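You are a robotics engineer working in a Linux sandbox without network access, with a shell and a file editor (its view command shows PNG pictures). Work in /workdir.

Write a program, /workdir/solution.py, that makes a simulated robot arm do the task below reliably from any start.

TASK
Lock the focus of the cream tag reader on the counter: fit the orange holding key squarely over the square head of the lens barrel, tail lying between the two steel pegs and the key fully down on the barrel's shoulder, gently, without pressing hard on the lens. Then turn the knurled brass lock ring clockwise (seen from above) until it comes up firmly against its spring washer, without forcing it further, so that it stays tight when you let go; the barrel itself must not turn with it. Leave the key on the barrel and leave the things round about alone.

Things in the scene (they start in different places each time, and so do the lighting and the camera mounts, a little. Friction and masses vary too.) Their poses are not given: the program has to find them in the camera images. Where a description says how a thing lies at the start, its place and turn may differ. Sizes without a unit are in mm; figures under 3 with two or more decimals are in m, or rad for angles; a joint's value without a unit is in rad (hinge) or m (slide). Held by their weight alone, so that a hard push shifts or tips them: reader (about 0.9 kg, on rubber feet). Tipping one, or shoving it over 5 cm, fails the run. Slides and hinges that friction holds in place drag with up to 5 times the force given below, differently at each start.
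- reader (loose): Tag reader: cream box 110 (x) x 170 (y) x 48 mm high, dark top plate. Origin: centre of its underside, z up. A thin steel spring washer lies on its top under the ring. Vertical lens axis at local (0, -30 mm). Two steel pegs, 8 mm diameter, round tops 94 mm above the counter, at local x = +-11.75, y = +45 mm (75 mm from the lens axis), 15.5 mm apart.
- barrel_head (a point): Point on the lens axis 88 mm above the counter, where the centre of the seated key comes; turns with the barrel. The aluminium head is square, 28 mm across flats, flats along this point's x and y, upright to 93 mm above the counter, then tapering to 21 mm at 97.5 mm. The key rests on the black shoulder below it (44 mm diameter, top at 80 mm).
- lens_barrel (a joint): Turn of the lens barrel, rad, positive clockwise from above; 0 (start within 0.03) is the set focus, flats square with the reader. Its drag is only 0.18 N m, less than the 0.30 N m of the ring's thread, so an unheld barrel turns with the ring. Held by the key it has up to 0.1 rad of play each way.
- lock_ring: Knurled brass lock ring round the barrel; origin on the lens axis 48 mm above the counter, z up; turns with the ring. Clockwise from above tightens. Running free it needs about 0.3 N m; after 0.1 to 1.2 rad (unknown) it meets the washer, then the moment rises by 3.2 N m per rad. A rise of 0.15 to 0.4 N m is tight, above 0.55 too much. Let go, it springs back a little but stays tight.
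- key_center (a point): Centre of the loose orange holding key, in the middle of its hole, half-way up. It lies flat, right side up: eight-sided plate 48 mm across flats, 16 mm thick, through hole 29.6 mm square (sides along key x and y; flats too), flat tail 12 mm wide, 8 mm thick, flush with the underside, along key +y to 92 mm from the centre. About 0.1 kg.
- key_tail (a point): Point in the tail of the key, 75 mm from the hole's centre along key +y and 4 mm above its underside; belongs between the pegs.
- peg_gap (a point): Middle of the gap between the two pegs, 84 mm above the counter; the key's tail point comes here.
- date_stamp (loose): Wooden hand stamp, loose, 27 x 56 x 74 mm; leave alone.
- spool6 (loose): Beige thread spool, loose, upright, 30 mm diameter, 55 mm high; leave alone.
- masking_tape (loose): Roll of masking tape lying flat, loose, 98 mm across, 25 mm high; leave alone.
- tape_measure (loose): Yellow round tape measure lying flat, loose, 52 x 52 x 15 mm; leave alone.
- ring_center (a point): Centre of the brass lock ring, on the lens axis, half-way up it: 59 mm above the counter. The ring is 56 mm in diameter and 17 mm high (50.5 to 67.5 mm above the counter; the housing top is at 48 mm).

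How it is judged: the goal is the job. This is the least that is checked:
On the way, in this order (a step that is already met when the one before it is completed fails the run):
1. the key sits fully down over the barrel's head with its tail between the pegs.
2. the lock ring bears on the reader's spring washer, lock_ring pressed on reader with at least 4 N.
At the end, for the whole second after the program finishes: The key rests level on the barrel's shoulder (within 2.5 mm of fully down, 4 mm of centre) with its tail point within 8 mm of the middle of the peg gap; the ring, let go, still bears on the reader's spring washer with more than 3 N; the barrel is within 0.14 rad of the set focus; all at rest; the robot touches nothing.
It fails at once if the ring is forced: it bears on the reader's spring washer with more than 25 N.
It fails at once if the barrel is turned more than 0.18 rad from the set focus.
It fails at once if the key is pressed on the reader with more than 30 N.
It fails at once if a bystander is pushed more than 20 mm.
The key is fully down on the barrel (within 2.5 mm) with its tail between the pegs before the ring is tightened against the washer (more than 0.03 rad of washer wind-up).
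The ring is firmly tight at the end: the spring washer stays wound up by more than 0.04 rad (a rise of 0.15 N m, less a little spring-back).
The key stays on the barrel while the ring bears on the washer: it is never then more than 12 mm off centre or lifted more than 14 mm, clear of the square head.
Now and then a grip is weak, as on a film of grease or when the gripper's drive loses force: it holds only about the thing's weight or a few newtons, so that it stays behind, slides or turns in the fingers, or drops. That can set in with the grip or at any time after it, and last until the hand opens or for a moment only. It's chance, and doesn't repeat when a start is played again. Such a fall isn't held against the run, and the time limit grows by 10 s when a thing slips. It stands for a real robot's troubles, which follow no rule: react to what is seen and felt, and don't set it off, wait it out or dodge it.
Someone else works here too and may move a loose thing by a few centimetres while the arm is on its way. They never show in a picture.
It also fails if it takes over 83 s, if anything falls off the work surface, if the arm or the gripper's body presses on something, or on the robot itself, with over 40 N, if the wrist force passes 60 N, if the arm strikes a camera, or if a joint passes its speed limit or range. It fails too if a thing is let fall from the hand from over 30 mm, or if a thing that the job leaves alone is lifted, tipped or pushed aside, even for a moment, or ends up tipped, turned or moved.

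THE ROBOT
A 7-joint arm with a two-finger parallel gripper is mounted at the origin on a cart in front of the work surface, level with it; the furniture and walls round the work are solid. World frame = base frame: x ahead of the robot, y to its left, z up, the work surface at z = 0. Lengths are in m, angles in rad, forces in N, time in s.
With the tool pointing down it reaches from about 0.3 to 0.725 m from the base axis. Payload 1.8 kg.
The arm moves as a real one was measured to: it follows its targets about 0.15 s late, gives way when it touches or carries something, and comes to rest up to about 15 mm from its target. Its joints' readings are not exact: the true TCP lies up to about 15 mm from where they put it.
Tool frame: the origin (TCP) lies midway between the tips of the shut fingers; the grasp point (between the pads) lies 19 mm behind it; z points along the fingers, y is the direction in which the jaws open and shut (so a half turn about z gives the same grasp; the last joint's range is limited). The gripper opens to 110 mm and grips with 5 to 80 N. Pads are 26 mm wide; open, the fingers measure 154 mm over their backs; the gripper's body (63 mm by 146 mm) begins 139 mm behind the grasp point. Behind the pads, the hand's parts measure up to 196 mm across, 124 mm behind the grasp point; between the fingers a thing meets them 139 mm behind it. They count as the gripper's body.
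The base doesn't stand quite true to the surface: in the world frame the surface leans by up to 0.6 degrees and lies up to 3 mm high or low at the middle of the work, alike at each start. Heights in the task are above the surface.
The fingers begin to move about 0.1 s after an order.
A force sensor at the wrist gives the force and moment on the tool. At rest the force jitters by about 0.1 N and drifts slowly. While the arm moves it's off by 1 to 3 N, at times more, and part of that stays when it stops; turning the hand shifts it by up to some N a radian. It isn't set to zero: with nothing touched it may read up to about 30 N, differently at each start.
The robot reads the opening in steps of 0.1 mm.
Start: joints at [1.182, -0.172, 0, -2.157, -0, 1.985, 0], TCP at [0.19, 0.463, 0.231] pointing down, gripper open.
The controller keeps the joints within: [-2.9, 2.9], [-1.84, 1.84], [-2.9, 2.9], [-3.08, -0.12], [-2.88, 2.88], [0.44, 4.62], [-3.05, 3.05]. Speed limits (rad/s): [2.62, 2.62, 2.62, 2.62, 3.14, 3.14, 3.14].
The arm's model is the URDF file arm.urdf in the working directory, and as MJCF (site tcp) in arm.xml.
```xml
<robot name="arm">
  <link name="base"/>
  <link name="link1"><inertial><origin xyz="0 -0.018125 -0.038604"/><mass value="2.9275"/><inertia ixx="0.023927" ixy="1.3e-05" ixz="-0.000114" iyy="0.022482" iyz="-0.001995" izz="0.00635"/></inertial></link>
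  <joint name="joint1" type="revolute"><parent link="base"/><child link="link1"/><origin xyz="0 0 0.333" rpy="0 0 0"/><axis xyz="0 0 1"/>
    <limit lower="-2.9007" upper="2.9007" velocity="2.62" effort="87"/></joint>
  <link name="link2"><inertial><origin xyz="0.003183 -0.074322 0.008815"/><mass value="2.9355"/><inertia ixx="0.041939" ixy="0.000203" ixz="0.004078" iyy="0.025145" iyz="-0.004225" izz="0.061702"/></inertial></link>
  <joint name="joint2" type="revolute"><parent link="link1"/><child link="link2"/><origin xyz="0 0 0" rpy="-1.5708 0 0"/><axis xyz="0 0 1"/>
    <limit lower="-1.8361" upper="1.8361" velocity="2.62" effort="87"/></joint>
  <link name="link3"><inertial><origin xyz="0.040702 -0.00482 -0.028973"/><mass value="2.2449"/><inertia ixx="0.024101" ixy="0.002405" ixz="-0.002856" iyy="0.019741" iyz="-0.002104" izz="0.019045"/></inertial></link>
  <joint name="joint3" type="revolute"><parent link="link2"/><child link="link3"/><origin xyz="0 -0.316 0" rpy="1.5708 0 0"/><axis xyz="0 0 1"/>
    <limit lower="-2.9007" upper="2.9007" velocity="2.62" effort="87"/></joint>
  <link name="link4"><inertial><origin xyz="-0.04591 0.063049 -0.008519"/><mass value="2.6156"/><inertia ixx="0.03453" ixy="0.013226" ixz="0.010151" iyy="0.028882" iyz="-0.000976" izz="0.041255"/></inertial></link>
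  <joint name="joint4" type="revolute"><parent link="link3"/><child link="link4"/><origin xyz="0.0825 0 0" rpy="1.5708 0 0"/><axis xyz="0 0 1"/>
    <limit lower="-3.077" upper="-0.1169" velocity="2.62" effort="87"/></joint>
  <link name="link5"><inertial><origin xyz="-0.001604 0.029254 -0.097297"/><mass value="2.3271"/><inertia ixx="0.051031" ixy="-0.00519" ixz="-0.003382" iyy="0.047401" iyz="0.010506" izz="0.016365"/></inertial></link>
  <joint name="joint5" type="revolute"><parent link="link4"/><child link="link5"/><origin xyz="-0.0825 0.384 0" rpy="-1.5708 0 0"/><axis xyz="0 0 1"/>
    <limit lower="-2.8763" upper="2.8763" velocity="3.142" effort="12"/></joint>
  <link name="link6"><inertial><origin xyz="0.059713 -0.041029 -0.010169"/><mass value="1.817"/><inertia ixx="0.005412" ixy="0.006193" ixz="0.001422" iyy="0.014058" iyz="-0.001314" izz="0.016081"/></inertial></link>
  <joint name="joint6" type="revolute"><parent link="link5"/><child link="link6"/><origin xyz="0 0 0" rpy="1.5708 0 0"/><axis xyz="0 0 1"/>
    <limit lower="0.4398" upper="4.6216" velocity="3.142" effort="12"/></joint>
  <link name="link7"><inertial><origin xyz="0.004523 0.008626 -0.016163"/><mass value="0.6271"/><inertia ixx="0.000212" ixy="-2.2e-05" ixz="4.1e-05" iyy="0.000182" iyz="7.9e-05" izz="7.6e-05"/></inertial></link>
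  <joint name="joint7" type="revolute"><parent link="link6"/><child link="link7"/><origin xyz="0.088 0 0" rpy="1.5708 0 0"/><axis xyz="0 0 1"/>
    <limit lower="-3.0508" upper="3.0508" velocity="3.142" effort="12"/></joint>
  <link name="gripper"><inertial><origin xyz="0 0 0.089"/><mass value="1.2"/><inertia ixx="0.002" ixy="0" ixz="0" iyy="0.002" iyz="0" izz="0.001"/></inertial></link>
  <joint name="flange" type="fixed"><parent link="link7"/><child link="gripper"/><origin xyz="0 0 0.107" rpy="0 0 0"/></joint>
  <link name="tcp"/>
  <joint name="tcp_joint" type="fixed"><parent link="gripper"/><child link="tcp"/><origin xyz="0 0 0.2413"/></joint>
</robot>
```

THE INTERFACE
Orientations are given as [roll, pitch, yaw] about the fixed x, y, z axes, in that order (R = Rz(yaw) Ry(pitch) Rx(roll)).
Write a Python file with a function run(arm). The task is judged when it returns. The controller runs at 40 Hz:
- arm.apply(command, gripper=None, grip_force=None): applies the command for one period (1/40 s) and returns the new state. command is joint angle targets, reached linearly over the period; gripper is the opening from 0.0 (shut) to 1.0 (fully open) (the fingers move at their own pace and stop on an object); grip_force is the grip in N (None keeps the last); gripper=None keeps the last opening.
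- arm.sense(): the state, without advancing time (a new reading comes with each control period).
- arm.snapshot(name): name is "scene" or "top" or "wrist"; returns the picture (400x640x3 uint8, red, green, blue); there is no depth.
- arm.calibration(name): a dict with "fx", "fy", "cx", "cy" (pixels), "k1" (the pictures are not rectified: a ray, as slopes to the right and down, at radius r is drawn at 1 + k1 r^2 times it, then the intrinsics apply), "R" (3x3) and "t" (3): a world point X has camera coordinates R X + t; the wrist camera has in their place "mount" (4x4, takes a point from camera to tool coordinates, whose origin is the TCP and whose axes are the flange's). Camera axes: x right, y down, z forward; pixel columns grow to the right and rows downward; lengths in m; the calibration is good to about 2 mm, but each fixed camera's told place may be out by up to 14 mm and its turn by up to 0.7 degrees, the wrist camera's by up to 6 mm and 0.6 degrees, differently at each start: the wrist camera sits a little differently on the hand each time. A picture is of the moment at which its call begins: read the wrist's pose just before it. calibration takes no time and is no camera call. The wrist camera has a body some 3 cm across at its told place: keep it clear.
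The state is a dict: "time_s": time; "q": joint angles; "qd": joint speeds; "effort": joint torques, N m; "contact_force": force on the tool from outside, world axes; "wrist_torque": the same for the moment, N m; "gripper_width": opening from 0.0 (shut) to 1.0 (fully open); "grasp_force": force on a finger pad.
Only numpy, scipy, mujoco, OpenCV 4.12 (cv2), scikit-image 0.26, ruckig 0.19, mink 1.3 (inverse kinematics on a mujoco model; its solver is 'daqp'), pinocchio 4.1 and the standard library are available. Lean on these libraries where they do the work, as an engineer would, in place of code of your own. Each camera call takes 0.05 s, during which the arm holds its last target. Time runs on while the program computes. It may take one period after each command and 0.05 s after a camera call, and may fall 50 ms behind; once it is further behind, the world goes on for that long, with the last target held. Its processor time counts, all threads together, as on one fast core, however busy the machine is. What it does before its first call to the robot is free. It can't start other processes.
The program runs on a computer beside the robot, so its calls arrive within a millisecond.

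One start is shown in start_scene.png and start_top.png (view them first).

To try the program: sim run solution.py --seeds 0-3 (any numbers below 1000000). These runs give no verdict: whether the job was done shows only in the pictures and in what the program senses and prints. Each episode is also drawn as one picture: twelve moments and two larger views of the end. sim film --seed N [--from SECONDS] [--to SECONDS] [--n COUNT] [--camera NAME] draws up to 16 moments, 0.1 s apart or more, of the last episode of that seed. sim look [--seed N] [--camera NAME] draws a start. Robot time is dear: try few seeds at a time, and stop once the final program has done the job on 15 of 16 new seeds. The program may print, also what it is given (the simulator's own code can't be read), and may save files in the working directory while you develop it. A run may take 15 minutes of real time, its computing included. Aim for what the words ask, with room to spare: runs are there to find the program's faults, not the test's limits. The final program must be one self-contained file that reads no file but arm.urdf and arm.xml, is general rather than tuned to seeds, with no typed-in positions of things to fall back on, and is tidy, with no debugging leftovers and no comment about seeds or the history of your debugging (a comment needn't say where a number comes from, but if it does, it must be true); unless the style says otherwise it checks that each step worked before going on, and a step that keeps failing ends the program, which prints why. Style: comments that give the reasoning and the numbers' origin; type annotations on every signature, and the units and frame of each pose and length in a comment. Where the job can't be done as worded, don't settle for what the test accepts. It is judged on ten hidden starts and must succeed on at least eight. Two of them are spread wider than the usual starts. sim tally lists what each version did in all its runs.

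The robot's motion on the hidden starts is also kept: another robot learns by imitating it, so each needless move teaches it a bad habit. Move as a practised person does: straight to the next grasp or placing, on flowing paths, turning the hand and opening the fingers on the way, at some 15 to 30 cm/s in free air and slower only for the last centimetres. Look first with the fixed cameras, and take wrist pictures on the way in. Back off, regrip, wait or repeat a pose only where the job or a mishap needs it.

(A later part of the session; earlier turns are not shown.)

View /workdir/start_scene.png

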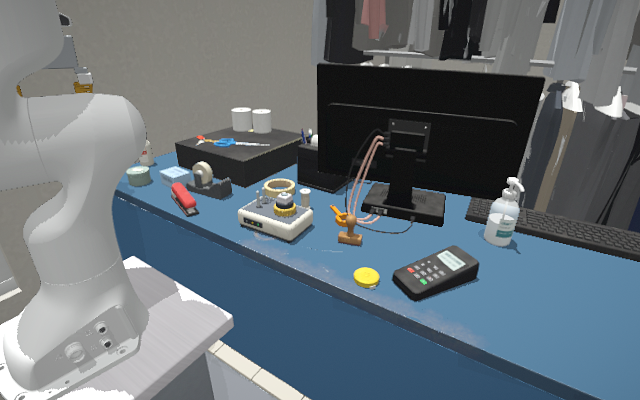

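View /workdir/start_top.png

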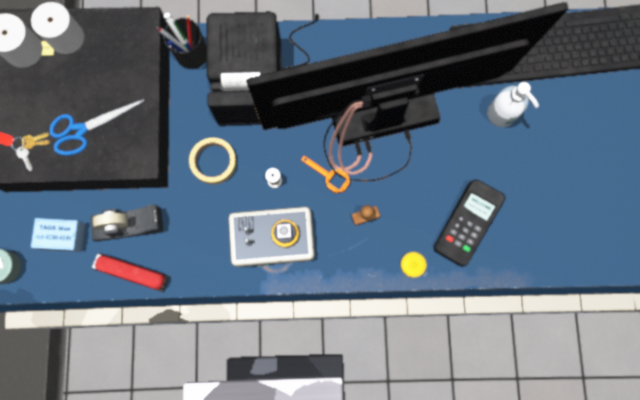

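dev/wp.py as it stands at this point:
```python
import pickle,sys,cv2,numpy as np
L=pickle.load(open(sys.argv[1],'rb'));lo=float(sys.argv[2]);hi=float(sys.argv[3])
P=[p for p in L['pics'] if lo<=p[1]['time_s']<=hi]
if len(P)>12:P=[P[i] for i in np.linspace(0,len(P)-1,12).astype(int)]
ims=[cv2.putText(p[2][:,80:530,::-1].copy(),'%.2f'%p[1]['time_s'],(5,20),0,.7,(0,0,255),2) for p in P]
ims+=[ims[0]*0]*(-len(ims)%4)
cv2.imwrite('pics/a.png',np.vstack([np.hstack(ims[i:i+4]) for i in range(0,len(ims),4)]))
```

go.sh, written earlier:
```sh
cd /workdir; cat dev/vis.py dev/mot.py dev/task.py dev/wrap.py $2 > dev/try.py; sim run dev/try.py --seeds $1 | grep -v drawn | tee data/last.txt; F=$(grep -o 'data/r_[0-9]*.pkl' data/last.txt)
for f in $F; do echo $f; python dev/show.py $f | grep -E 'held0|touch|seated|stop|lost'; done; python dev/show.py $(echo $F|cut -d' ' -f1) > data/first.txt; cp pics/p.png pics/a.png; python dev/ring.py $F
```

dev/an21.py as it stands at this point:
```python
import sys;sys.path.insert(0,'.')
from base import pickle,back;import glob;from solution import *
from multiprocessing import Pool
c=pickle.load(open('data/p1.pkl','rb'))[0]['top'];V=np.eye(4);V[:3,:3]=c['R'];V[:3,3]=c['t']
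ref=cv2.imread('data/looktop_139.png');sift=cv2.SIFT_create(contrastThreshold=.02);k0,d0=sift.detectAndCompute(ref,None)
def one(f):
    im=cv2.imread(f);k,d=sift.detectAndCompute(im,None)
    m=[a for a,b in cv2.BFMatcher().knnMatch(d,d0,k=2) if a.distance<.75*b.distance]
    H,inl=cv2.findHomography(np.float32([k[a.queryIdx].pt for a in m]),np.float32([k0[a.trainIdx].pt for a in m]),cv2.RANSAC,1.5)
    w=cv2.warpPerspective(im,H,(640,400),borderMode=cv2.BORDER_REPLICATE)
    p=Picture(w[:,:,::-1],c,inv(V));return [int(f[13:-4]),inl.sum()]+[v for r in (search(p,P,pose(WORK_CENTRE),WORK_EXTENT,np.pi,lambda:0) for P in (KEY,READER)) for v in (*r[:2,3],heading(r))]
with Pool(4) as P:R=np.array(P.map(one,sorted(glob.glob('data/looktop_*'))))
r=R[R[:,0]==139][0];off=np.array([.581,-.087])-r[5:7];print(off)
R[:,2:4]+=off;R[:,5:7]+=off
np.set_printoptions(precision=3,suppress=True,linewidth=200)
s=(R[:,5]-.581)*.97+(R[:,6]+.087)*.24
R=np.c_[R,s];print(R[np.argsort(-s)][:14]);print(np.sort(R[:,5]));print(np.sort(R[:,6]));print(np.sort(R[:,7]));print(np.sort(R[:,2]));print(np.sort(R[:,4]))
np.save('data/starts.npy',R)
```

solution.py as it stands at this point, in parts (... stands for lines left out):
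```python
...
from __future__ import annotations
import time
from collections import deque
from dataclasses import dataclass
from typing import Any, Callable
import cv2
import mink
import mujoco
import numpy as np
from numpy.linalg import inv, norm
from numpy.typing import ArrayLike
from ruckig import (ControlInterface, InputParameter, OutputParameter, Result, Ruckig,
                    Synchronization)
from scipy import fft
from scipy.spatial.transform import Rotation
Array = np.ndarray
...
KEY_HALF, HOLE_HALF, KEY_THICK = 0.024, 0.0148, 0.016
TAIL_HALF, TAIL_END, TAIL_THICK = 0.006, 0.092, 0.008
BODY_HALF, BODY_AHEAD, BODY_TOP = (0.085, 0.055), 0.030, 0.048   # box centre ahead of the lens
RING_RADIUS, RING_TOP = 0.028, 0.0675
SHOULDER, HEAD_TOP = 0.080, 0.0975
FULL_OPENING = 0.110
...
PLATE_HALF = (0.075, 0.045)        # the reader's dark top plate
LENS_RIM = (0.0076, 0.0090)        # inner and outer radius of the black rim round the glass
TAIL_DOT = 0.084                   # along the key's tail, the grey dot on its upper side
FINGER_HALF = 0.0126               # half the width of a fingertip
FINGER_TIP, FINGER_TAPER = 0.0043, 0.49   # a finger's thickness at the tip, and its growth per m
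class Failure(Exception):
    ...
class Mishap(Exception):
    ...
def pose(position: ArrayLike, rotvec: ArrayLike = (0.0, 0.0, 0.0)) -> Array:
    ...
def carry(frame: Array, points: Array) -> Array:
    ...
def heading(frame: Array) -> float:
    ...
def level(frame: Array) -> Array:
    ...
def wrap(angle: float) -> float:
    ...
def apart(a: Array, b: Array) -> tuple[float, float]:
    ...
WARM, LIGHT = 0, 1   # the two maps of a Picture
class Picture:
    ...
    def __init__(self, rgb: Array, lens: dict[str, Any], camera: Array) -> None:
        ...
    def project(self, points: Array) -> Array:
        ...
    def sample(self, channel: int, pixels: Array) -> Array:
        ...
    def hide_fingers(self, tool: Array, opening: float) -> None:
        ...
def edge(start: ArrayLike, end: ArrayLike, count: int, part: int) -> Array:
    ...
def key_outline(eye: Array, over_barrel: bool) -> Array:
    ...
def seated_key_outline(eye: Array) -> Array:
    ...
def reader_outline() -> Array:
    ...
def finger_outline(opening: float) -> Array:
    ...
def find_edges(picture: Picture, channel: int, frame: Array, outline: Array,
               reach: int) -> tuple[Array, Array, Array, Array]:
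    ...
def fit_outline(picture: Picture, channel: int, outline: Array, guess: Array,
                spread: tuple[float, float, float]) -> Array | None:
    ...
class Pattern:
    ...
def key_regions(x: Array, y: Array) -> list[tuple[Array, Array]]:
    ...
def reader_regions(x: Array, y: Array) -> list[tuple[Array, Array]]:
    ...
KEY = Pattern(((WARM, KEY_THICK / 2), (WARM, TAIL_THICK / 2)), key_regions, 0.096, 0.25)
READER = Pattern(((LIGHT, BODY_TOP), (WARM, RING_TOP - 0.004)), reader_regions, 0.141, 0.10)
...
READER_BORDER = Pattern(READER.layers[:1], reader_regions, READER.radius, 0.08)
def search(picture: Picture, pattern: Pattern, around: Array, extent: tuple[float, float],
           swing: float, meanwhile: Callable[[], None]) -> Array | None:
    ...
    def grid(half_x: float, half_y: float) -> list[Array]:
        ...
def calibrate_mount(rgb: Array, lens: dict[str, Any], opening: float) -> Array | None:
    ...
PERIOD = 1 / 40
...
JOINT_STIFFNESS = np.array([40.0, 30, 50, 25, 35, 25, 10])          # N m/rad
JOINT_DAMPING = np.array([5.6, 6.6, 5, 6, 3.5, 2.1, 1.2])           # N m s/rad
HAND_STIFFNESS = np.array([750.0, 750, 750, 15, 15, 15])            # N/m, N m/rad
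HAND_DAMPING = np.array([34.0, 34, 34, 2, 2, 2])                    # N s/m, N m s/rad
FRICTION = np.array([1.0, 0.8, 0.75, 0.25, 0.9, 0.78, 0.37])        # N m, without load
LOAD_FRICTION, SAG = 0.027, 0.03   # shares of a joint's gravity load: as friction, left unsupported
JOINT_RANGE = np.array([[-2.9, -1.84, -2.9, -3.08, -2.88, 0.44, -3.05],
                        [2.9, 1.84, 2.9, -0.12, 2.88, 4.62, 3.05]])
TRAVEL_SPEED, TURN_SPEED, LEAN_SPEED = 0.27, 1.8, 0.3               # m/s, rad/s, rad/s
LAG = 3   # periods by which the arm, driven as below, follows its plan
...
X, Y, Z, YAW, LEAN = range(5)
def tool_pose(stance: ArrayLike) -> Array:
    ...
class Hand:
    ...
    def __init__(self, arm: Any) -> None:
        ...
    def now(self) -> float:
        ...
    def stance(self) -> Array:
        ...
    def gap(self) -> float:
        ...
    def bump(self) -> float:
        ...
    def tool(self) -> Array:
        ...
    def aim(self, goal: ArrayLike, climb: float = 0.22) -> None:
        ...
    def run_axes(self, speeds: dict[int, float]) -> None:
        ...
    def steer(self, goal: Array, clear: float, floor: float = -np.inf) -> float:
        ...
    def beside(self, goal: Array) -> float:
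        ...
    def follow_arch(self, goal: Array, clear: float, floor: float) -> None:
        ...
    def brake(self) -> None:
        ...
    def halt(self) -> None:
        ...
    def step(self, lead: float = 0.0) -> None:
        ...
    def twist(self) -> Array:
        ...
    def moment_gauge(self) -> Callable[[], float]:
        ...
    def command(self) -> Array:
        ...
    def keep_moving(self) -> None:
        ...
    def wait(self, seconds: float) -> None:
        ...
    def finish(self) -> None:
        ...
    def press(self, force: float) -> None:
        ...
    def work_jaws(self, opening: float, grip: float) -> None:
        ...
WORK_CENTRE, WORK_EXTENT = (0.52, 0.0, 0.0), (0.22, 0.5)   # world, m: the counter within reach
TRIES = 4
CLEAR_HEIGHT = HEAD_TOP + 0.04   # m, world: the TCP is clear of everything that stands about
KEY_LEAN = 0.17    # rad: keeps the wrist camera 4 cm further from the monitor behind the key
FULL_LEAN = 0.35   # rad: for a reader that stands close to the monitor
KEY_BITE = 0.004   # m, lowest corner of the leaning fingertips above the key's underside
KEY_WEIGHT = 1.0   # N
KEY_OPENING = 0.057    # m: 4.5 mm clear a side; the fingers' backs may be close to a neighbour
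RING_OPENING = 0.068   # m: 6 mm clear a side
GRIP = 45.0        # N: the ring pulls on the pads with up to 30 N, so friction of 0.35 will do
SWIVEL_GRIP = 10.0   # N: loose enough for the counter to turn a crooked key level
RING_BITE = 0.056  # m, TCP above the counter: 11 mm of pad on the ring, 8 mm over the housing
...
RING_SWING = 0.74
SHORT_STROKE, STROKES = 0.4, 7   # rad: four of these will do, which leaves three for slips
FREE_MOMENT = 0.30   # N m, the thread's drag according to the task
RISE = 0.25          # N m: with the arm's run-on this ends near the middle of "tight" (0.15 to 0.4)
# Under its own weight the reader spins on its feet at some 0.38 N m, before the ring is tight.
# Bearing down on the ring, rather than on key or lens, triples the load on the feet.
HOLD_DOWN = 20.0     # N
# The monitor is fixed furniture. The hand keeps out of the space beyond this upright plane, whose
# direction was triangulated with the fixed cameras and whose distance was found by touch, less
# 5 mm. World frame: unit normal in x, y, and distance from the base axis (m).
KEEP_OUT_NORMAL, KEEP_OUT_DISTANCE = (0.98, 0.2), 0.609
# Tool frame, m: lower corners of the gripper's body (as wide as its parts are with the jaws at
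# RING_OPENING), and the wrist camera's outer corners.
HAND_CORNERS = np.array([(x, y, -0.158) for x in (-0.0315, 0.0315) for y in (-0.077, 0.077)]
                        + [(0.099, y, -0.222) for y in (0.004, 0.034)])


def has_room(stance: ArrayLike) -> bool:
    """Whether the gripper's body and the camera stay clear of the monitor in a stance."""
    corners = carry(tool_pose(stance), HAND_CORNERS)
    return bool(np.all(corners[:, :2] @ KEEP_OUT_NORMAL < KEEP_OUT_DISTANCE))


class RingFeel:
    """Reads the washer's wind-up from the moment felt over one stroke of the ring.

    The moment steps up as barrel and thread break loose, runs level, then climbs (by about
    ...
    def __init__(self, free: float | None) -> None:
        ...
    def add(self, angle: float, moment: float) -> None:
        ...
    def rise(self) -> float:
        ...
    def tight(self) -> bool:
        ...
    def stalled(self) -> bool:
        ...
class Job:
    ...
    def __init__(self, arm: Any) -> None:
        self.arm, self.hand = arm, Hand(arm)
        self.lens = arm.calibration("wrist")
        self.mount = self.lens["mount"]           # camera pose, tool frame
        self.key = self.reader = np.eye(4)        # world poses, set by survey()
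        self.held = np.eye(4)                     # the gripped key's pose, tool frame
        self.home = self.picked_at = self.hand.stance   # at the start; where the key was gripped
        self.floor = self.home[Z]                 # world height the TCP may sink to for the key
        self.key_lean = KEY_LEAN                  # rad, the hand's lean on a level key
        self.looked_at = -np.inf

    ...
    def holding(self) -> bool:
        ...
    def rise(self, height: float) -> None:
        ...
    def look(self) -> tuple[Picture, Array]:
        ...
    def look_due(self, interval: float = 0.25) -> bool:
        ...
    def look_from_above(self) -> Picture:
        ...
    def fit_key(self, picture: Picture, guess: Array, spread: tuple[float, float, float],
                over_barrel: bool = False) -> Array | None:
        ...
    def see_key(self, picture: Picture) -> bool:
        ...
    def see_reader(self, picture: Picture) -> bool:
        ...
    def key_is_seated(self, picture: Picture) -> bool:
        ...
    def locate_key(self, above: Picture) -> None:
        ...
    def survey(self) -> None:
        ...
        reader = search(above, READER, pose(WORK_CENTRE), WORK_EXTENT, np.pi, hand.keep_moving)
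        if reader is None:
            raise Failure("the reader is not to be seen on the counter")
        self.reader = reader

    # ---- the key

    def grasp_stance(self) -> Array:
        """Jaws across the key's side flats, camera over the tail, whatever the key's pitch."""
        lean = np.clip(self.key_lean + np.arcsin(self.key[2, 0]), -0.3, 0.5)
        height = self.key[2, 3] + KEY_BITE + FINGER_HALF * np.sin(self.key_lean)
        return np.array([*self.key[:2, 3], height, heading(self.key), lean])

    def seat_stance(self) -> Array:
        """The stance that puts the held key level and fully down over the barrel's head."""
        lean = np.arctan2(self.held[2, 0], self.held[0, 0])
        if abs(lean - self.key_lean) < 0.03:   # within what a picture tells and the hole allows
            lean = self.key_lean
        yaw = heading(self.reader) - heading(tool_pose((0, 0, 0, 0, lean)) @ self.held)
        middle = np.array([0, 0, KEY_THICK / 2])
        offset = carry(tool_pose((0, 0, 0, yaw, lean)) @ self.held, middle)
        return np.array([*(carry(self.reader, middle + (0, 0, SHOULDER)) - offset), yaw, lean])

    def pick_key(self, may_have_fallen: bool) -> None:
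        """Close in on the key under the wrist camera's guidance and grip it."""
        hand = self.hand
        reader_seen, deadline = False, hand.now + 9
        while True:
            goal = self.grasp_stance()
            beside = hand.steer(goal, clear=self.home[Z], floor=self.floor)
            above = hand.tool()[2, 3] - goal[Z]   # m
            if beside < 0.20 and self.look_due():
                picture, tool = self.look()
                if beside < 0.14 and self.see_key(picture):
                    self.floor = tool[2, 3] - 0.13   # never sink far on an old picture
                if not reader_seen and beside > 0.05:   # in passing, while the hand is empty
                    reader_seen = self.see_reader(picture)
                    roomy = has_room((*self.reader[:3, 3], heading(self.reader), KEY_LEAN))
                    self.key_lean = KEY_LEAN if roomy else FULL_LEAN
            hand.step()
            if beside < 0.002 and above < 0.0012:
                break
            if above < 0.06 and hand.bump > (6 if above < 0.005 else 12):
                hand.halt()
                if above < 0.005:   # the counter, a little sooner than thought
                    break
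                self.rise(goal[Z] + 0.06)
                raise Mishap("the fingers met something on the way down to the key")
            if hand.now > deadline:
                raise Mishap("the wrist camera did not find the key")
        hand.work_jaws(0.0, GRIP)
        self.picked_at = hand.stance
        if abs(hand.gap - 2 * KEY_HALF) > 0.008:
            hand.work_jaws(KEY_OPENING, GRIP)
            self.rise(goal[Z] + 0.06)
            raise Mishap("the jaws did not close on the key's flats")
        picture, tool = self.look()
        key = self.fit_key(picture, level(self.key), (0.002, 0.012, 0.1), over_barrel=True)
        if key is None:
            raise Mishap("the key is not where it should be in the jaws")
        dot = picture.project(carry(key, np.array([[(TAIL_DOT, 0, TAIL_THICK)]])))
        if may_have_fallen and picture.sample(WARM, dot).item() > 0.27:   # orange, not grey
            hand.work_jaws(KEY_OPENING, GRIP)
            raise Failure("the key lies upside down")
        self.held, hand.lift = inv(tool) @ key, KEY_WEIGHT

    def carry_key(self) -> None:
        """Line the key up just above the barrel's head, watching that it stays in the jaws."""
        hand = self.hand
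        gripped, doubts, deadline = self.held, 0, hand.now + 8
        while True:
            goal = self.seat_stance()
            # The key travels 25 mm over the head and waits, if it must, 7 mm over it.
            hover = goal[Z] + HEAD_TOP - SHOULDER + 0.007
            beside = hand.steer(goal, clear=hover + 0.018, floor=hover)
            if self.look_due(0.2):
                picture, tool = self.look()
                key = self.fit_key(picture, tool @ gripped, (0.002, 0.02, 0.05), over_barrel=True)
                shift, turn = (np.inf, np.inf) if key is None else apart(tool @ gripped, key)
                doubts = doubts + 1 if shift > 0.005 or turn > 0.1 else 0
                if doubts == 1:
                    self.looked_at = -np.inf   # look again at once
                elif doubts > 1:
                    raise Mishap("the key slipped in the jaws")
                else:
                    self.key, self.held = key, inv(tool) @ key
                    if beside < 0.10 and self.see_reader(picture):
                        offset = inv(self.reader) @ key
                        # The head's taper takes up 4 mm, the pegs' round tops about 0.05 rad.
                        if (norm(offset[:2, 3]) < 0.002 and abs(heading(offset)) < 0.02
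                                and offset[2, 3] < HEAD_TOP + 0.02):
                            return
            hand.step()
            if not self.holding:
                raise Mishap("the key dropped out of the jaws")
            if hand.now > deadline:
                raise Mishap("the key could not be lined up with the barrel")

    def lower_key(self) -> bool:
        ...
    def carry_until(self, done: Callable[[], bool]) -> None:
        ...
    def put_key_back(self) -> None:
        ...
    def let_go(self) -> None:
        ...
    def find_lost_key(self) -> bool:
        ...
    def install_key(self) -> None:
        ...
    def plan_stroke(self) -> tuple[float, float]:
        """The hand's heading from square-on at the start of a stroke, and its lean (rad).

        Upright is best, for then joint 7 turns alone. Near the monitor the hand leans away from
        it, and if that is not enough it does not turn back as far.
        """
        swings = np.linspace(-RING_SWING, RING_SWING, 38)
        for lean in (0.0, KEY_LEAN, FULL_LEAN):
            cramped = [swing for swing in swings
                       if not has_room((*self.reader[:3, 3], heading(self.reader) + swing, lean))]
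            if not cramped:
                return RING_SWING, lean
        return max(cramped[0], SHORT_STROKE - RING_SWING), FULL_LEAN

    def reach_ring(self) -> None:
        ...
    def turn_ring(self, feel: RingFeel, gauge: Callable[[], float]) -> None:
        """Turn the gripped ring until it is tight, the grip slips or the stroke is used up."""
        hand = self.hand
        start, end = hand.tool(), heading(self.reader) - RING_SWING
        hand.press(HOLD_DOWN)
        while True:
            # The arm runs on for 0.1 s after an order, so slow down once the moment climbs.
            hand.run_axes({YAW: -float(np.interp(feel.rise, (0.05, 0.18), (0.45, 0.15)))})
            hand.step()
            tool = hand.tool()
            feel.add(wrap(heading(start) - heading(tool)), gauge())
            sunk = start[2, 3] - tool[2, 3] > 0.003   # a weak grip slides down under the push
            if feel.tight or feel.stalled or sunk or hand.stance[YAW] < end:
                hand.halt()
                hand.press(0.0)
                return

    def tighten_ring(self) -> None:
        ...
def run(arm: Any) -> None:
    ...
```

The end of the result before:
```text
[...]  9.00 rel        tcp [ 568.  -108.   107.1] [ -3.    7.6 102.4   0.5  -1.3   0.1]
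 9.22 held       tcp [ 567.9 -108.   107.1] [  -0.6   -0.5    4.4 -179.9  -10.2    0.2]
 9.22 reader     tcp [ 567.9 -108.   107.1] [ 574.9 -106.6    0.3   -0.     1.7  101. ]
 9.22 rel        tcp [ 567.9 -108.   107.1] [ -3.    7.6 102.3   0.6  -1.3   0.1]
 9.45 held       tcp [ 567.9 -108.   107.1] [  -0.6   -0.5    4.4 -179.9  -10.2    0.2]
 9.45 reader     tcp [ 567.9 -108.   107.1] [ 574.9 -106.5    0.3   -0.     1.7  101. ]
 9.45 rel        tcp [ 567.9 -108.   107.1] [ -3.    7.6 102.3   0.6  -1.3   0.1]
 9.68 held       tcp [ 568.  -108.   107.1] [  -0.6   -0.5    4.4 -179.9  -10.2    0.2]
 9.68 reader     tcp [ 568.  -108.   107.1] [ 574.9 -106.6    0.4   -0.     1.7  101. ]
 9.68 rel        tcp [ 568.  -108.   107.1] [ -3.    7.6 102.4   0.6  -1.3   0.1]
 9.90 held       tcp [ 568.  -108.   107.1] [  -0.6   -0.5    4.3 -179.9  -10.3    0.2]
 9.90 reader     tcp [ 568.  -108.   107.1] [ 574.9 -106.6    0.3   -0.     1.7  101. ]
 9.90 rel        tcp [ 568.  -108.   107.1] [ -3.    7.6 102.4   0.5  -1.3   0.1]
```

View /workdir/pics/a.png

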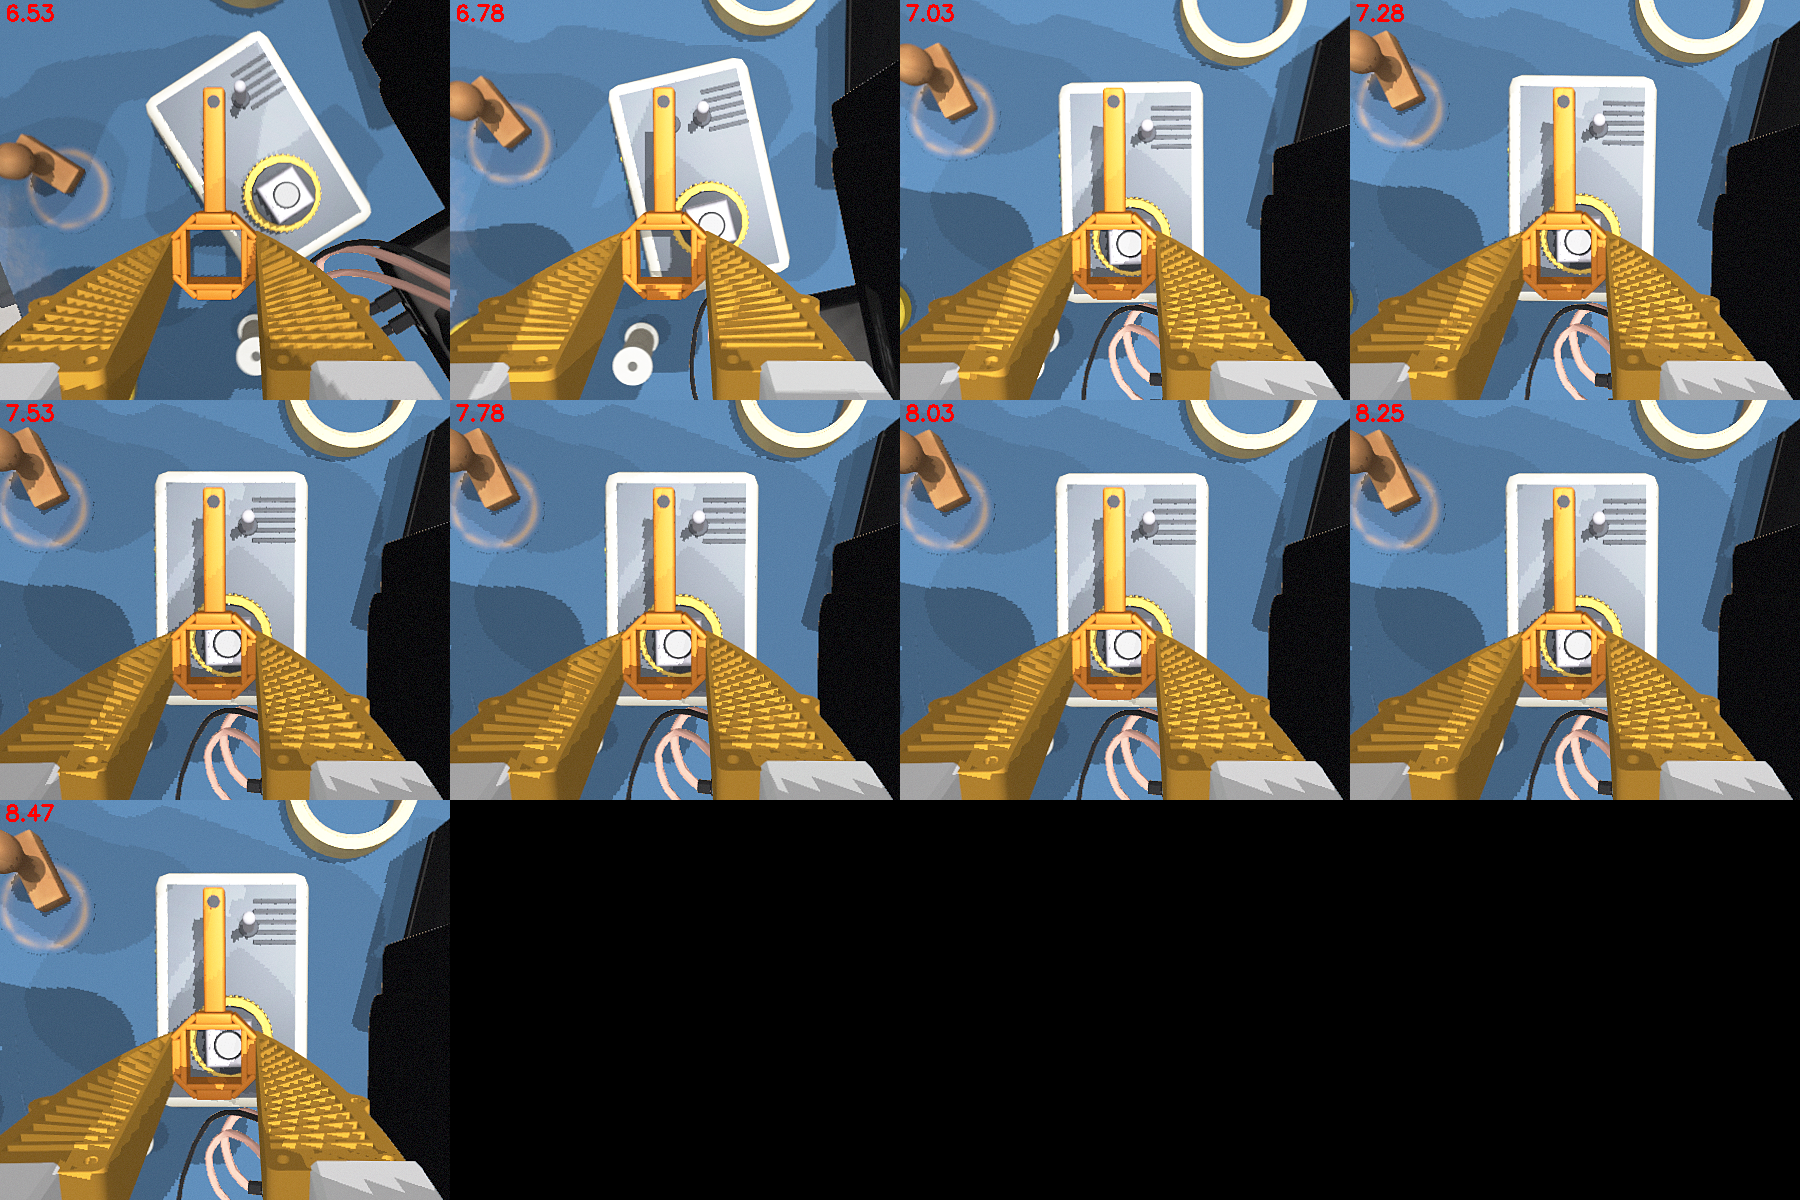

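```bash
cd /workdir && python - <<'E'
def sub(f,pairs):
    s=open(f).read()
    for a,b in pairs:
        assert s.count(a)==1,a
        s=s.replace(a,b)
    open(f,'w').write(s)
sub('dev/task.py',[
('''whose
# direction was triangulated with the fixed cameras and whose distance was found by touch, less
# 5 mm. World frame: unit normal in x, y, and distance from the base axis (m).
KEEP_OUT_NORMAL, KEEP_OUT_DISTANCE = (0.98, 0.2), 0.609''','''whose
# direction was triangulated with the fixed cameras and which lies 8 mm short of where the hand
# touches the monitor. World frame: unit normal in x, y, and distance from the base axis (m).
KEEP_OUT_NORMAL, KEEP_OUT_DISTANCE = (0.98, 0.2), 0.600'''),
('''def has_room(stance: ArrayLike) -> bool:
    """Whether the gripper's body and the camera stay clear of the monitor in a stance."""
    corners = carry(tool_pose(stance), HAND_CORNERS)
    return bool(np.all(corners[:, :2] @ KEEP_OUT_NORMAL < KEEP_OUT_DISTANCE))
''','''def room(reader: Array, swing: float, lean: float) -> float:
    """How far (m) the hand stays from the keep-out plane when it is over the lens.

    `reader` is a world pose; the hand is turned by `swing` from square-on and has `lean` (rad).
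    """
    corners = carry(tool_pose((*reader[:3, 3], heading(reader) + swing, lean)), HAND_CORNERS)
    return KEEP_OUT_DISTANCE - float(np.max(corners[:, :2] @ KEEP_OUT_NORMAL))


def stroke_end(lean: float) -> float:
    """The swing (rad) at which a stroke ends. Leaning draws the pads back from the key's tail."""
    return -RING_SWING - 0.6 * lean
'''),
('''        self.key_lean = KEY_LEAN                  # rad, the hand's lean on a level key
''','''        self.key_swing, self.key_lean = 0.0, KEY_LEAN   # rad: how the hand sits on a level key
'''),
('''    def grasp_stance(self) -> Array:
        """Jaws across the key's side flats, camera over the tail, whatever the key's pitch."""
        lean = np.clip(self.key_lean + np.arcsin(self.key[2, 0]), -0.3, 0.5)
        height = self.key[2, 3] + KEY_BITE + FINGER_HALF * np.sin(self.key_lean)
        return np.array([*self.key[:2, 3], height, heading(self.key), lean])
''','''    def choose_grip(self) -> None:
        """Take the key by its side flats, camera over the tail, if there is room at the reader.

        That grip points the hand's long side at the monitor. By the diagonal flats the hand is an
        eighth of a turn further round, where leaning draws it away.
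        """
        roomy = room(self.reader, 0.0, KEY_LEAN) > 0.01   # seen from afar, the reader may be out
        self.key_swing, self.key_lean = (0.0, KEY_LEAN) if roomy else (-np.pi / 4, FULL_LEAN)

    def grasp_stance(self) -> Array:
        """The stance with the jaws across the chosen flats, whatever the key's pitch."""
        flats = self.key @ pose((0, 0, 0), (0, 0, self.key_swing))
        lean = np.clip(self.key_lean + np.arcsin(flats[2, 0]), -0.3, 0.5)
        height = flats[2, 3] + KEY_BITE + FINGER_HALF * np.sin(self.key_lean)
        return np.array([*flats[:2, 3], height, heading(flats), lean])
'''),
('''        lean = np.arctan2(self.held[2, 0], self.held[0, 0])
''','''        flats = self.held @ pose((0, 0, 0), (0, 0, self.key_swing))
        lean = np.arctan2(flats[2, 0], flats[0, 0])
'''),
('''        reader_seen, deadline = False, hand.now + 9
''','''        reader_seen, deadline = False, hand.now + 9
        self.choose_grip()
'''),
('''                    roomy = has_room((*self.reader[:3, 3], heading(self.reader), KEY_LEAN))
                    self.key_lean = KEY_LEAN if roomy else FULL_LEAN
''','''                    self.choose_grip()
'''),
('''        swings = np.linspace(-RING_SWING, RING_SWING, 38)
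        for lean in (0.0, KEY_LEAN, FULL_LEAN):
            cramped = [swing for swing in swings
                       if not has_room((*self.reader[:3, 3], heading(self.reader) + swing, lean))]
            if not cramped:
                return RING_SWING, lean
        return max(cramped[0], SHORT_STROKE - RING_SWING), FULL_LEAN
''','''        for lean in (0.0, KEY_LEAN, FULL_LEAN):
            cramped = [swing for swing in np.linspace(stroke_end(lean), RING_SWING, 40)
                       if room(self.reader, swing, lean) < 0]
            if not cramped:
                return RING_SWING, lean
        return max(cramped[0], stroke_end(FULL_LEAN) + SHORT_STROKE), FULL_LEAN
'''),
("heading(self.reader) - RING_SWING\n","heading(self.reader) + stroke_end(hand.stance[LEAN])\n"),
("self.held, 0, hand.now + 8","self.held, 0, hand.now + 6"),
])
E
cat dev/vis.py dev/mot.py dev/task.py | grep -v 'DBG(' > solution.py
python - <<'E'
import sys;sys.path.insert(0,'/workdir')
from solution import *
R=np.load('data/starts.npy');R=np.vstack([R,[1001,0,0,0,0,.575,-.107,1.763,1]])
for r in R[np.argsort(-R[:,-1])][:14]:
    j=Job.__new__(Job);j.reader=pose((r[5],r[6],0),(0,0,r[7]))
    print(int(r[0]),r[5:8].round(3),round(room(j.reader,0,.17),3),round(room(j.reader,-np.pi/4,.35),3),np.round(j.plan_stroke(),2))
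E
bash dev/go.sh 1001,139; cat data/first.txt | cut -c1-120; python dev/wp.py data/r_12046794.pkl 4.2 9.5
```

View /workdir/pics/a.png

```text
1001 [ 0.575 -0.107  1.763] -0.019 0.021 [-0.43  0.35]
139 [ 0.581 -0.087  1.258] -0.021 0.023 [-0.08  0.35]
118 [ 0.561 -0.075  1.358] -0.007 0.037 [0.13 0.35]
163 [ 0.525 -0.023  1.758] 0.013 0.054 [0.22 0.35]
168 [ 0.541 -0.095  1.758] 0.012 0.053 [0.18 0.35]
170 [0.513 0.017 1.858] 0.012 0.051 [0.74 0.  ]
117 [ 0.541 -0.103  1.458] 0.016 0.06 [0.52 0.35]
165 [ 0.537 -0.095  1.858] 0.011 0.05 [0.74 0.  ]
143 [0.509 0.005 1.658] 0.023 0.066 [0.74 0.  ]
135 [ 0.513 -0.015  1.858] 0.019 0.057 [0.74 0.  ]
102 [0.501 0.033 1.458] 0.028 0.072 [0.74 0.17]
3 [0.505 0.013 1.558] 0.026 0.07 [0.74 0.  ]
108 [ 0.525 -0.087  1.458] 0.028 0.072 [0.74 0.  ]
8 [ 0.509 -0.027  1.758] 0.03 0.07 [0.74 0.  ]
seed 1001: ran (14.47 s)
  peaks (forces smoothed over 0.04 s; joint_speed as a share of its limit): {'wrist_N': 18.67, 'joint_speed': 0.75}; upsets: ['holding_key was moved 31 mm at 2.7 s']
  printed:
    Done: the key is seated and the ring is tight.
    data/r_12046794.pkl
seed 139: ran (14.35 s, 0.12 s of it while the program computed)
  peaks (forces smoothed over 0.04 s; joint_speed as a share of its limit): {'wrist_N': 18.57, 'joint_speed': 0.66}
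  printed:
    Done: the key is seated and the ring is tight.
    data/r_14133278.pkl
2 run
data/r_12046794.pkl
 5.05 held0 dot -0.04 tcp [ 417.4 -127.4   10.9] 
 5.05 held0 46.0 tcp [ 417.4 -127.4   10.9] [  -2.5   -0.1    7.4 -165.7  -14.   -46.9]
 8.60 touch 2.4 4.5N tcp [ 573.6 -102.5   89.6] 
 9.10 seated     tcp [ 573.5 -102.9   89.9] [ 0.6 -0.1 -2.7 -0.1  0.6  0.1]
 9.10 stop plan -0.39 0.35 tcp [ 573.5 -102.9   89.9] [ 572.3 -104.2    0.4    0.5    1.4  101.1]
11.75 stop a=0.443 level=0.288 rise=0.250 met=0.3983761122357601 (np.True_, False, np.False_) tcp [ 572.  -102.2   55.1] 
13.18 seated     tcp [ 571.7 -101.8  137.8] [ 0.3  0.2 -1.8 -0.3  0.5 -0.5]
data/r_14133278.pkl
 5.33 held0 dot -0.07 tcp [ 536.7 -320.5   12.9] 
 5.33 held0 45.9 tcp [ 536.7 -320.5   12.9] [  -3.1   -0.     7.4 -165.5  -14.4  -46.8]
 8.60 touch 2.7 4.0N tcp [581.1 -82.4  92. ] 
 9.10 seated     tcp [581.1 -82.6  92.1] [ 0.3 -0.3 -0.6  0.6  1.1 -0.2]
 9.10 stop plan -0.13 0.35 tcp [581.1 -82.6  92.1] [580.8 -83.7   2.6  -0.6   1.1  74.3]
11.50 stop a=0.328 level=0.300 rise=0.253 met=0.26336475243220203 (True, False, np.False_) tcp [579.4 -81.9  57.3] 
12.93 seated     tcp [578.8 -81.6 137.6] [ 0.4  0.  -1.2  0.3  0.8 -1.1]
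 0.00 mount      tcp [189.2 461.8 230.3] [ 3.  -3.4  2.9 -0.1  0.2  0.2]
 0.53 topkey     tcp [192.7 458.2 229.4] [ 396.  -168.     0.     0.     0.    -2.4]
 0.53 topreader  tcp [192.7 458.2 229.4] [ 568.  -108.     0.     0.     0.   100.7]
 2.45 reader     tcp [347.1 -13.3 198.9] [ 554.2 -109.9    5.4    0.1   -0.9   99.7]
 2.73 key        tcp [370.6 -83.4 176.3] [ 402.1 -162.5    7.2    0.3    0.4   -5.1]
 3.02 key        tcp [ 391.5 -141.8  150.2] [ 420.1 -135.     7.6   -0.3    1.    -4.9]
 3.27 key        tcp [ 406.6 -162.8  131.1] [ 420.4 -133.7    5.6   -0.5    0.4   -4.6]
 3.55 key        tcp [ 420.3 -140.7  121. ] [ 420.4 -131.8    5.3   -0.5    0.5   -4.5]
 3.83 key        tcp [ 421.8 -133.9   77.2] [ 420.2 -130.4    4.     0.2    0.3   -4.5]
 4.10 key        tcp [ 419.9 -130.9   33.6] [ 419.  -128.3    3.4   -0.1    0.4   -4.3]
 4.38 key        tcp [ 419.9 -128.3   22.6] [ 418.4 -127.6    3.5    0.     0.6   -4.2]
 4.65 key        tcp [ 417.2 -127.7   10.7] [ 417.9 -127.3    3.1    0.1    0.6   -4.3]
 5.05 held0 dot -0.04 tcp [ 417.4 -127.4   10.9] 
 5.05 held0 46.0 tcp [ 417.4 -127.4   10.9] [  -2.5   -0.1    7.4 -165.7  -14.   -46.9]
 5.28 held       tcp [ 417.6 -126.6   14.4] [  -2.3    0.     6.7 -165.7  -14.6  -47.1]
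 5.50 held       tcp [ 417.1 -126.    50.6] [  -2.3    0.     6.6 -165.7  -14.5  -47.1]
 5.72 held       tcp [ 417.5 -128.1  102.9] [  -2.3   -0.     6.7 -165.6  -14.5  -47.1]
 5.97 held       tcp [ 437.5 -121.6  133.6] [  -2.4   -0.1    6.9 -165.5  -14.5  -47.1]
 6.22 held       tcp [ 470.  -120.2  133.5] [  -2.5   -0.1    7.  -165.4  -14.6  -47. ]
 6.47 held       tcp [ 497.8 -117.   137.1] [  -2.4   -0.1    6.9 -165.5  -14.5  -47.1]
 6.72 held       tcp [ 526.5 -118.2  134.8] [  -2.5   -0.2    7.1 -165.5  -14.3  -47.1]
 6.75 reader     tcp [ 528.9 -117.7  134.1] [ 573.7 -103.5    1.1    0.7    1.   101.6]
 6.75 rel        tcp [ 528.9 -117.7  134.1] [ -4.5  57.7 127.4   8.   -6.3 -57.7]
 6.97 held       tcp [ 547.9 -112.1  127.2] [  -2.4   -0.2    7.  -165.7  -14.4  -47. ]
 6.97 reader     tcp [ 547.9 -112.1  127.2] [ 572.6 -104.6   -0.2    0.6    1.3  101.6]
 6.97 rel        tcp [ 547.9 -112.1  127.2] [ -5.8  33.5 120.9   4.6  -5.3 -30.8]
 7.22 held       tcp [ 573.1 -102.9  128.8] [  -2.2   -0.2    6.6 -165.4  -14.6  -47.2]
 7.22 reader     tcp [ 573.1 -102.9  128.8] [ 572.4 -105.4   -0.8    0.7    1.3  101.2]
 7.22 rel        tcp [ 573.1 -102.9  128.8] [  0.7   5.6 125.1  -0.9  -0.5  -0.8]
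 7.47 held       tcp [ 573.5 -104.6  114.7] [  -2.3   -0.2    6.8 -165.5  -14.6  -47.1]
 7.47 reader     tcp [ 573.5 -104.6  114.7] [ 572.2 -105.3   -0.5    0.6    1.3  100.9]
 7.47 rel        tcp [ 573.5 -104.6  114.7] [ -1.1  -0.6 111.8  -0.5  -0.3   1.3]
 7.72 held       tcp [ 572.6 -102.7  112. ] [  -2.3   -0.3    6.9 -165.5  -14.6  -47.1]
 7.72 reader     tcp [ 572.6 -102.7  112. ] [ 572.3 -104.9    0.     0.6    1.4  101. ]
 7.72 rel        tcp [ 572.6 -102.7  112. ] [ -0.4   0.5 103.5  -0.6  -0.6  -0. ]
 8.60 touch 2.4 4.5N tcp [ 573.6 -102.5   89.6] 
 9.10 reader     tcp [ 573.5 -102.9   89.9] [ 572.3 -104.2    0.4    0.5    1.4  101.1]
 9.10 seated     tcp [ 573.5 -102.9   89.9] [ 0.6 -0.1 -2.7 -0.1  0.6  0.1]
 9.10 stop plan -0.39 0.35 tcp [ 573.5 -102.9   89.9] [ 572.3 -104.2    0.4    0.5    1.4  101.1]
 9.38 reader     tcp [ 573.5 -102.1   84.3] [ 572.3 -104.2    0.2    0.5    1.4  101.2]
 9.65 reader     tcp [ 573.1 -102.1   70.7] [ 571.9 -104.4   -0.4    0.6    1.5  101.4]
11.75 stop a=0.443 level=0.288 rise=0.250 met=0.3983761122357601 (np.True_, False, np.False_) tcp [ 572.  -102.2   55.1]
13.18 reader     tcp [ 571.7 -101.8  137.8] [ 572.1 -105.8   -0.     0.6    1.4  101. ]
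13.18 seated     tcp [ 571.7 -101.8  137.8] [ 0.3  0.2 -1.8 -0.3  0.5 -0.5]
```

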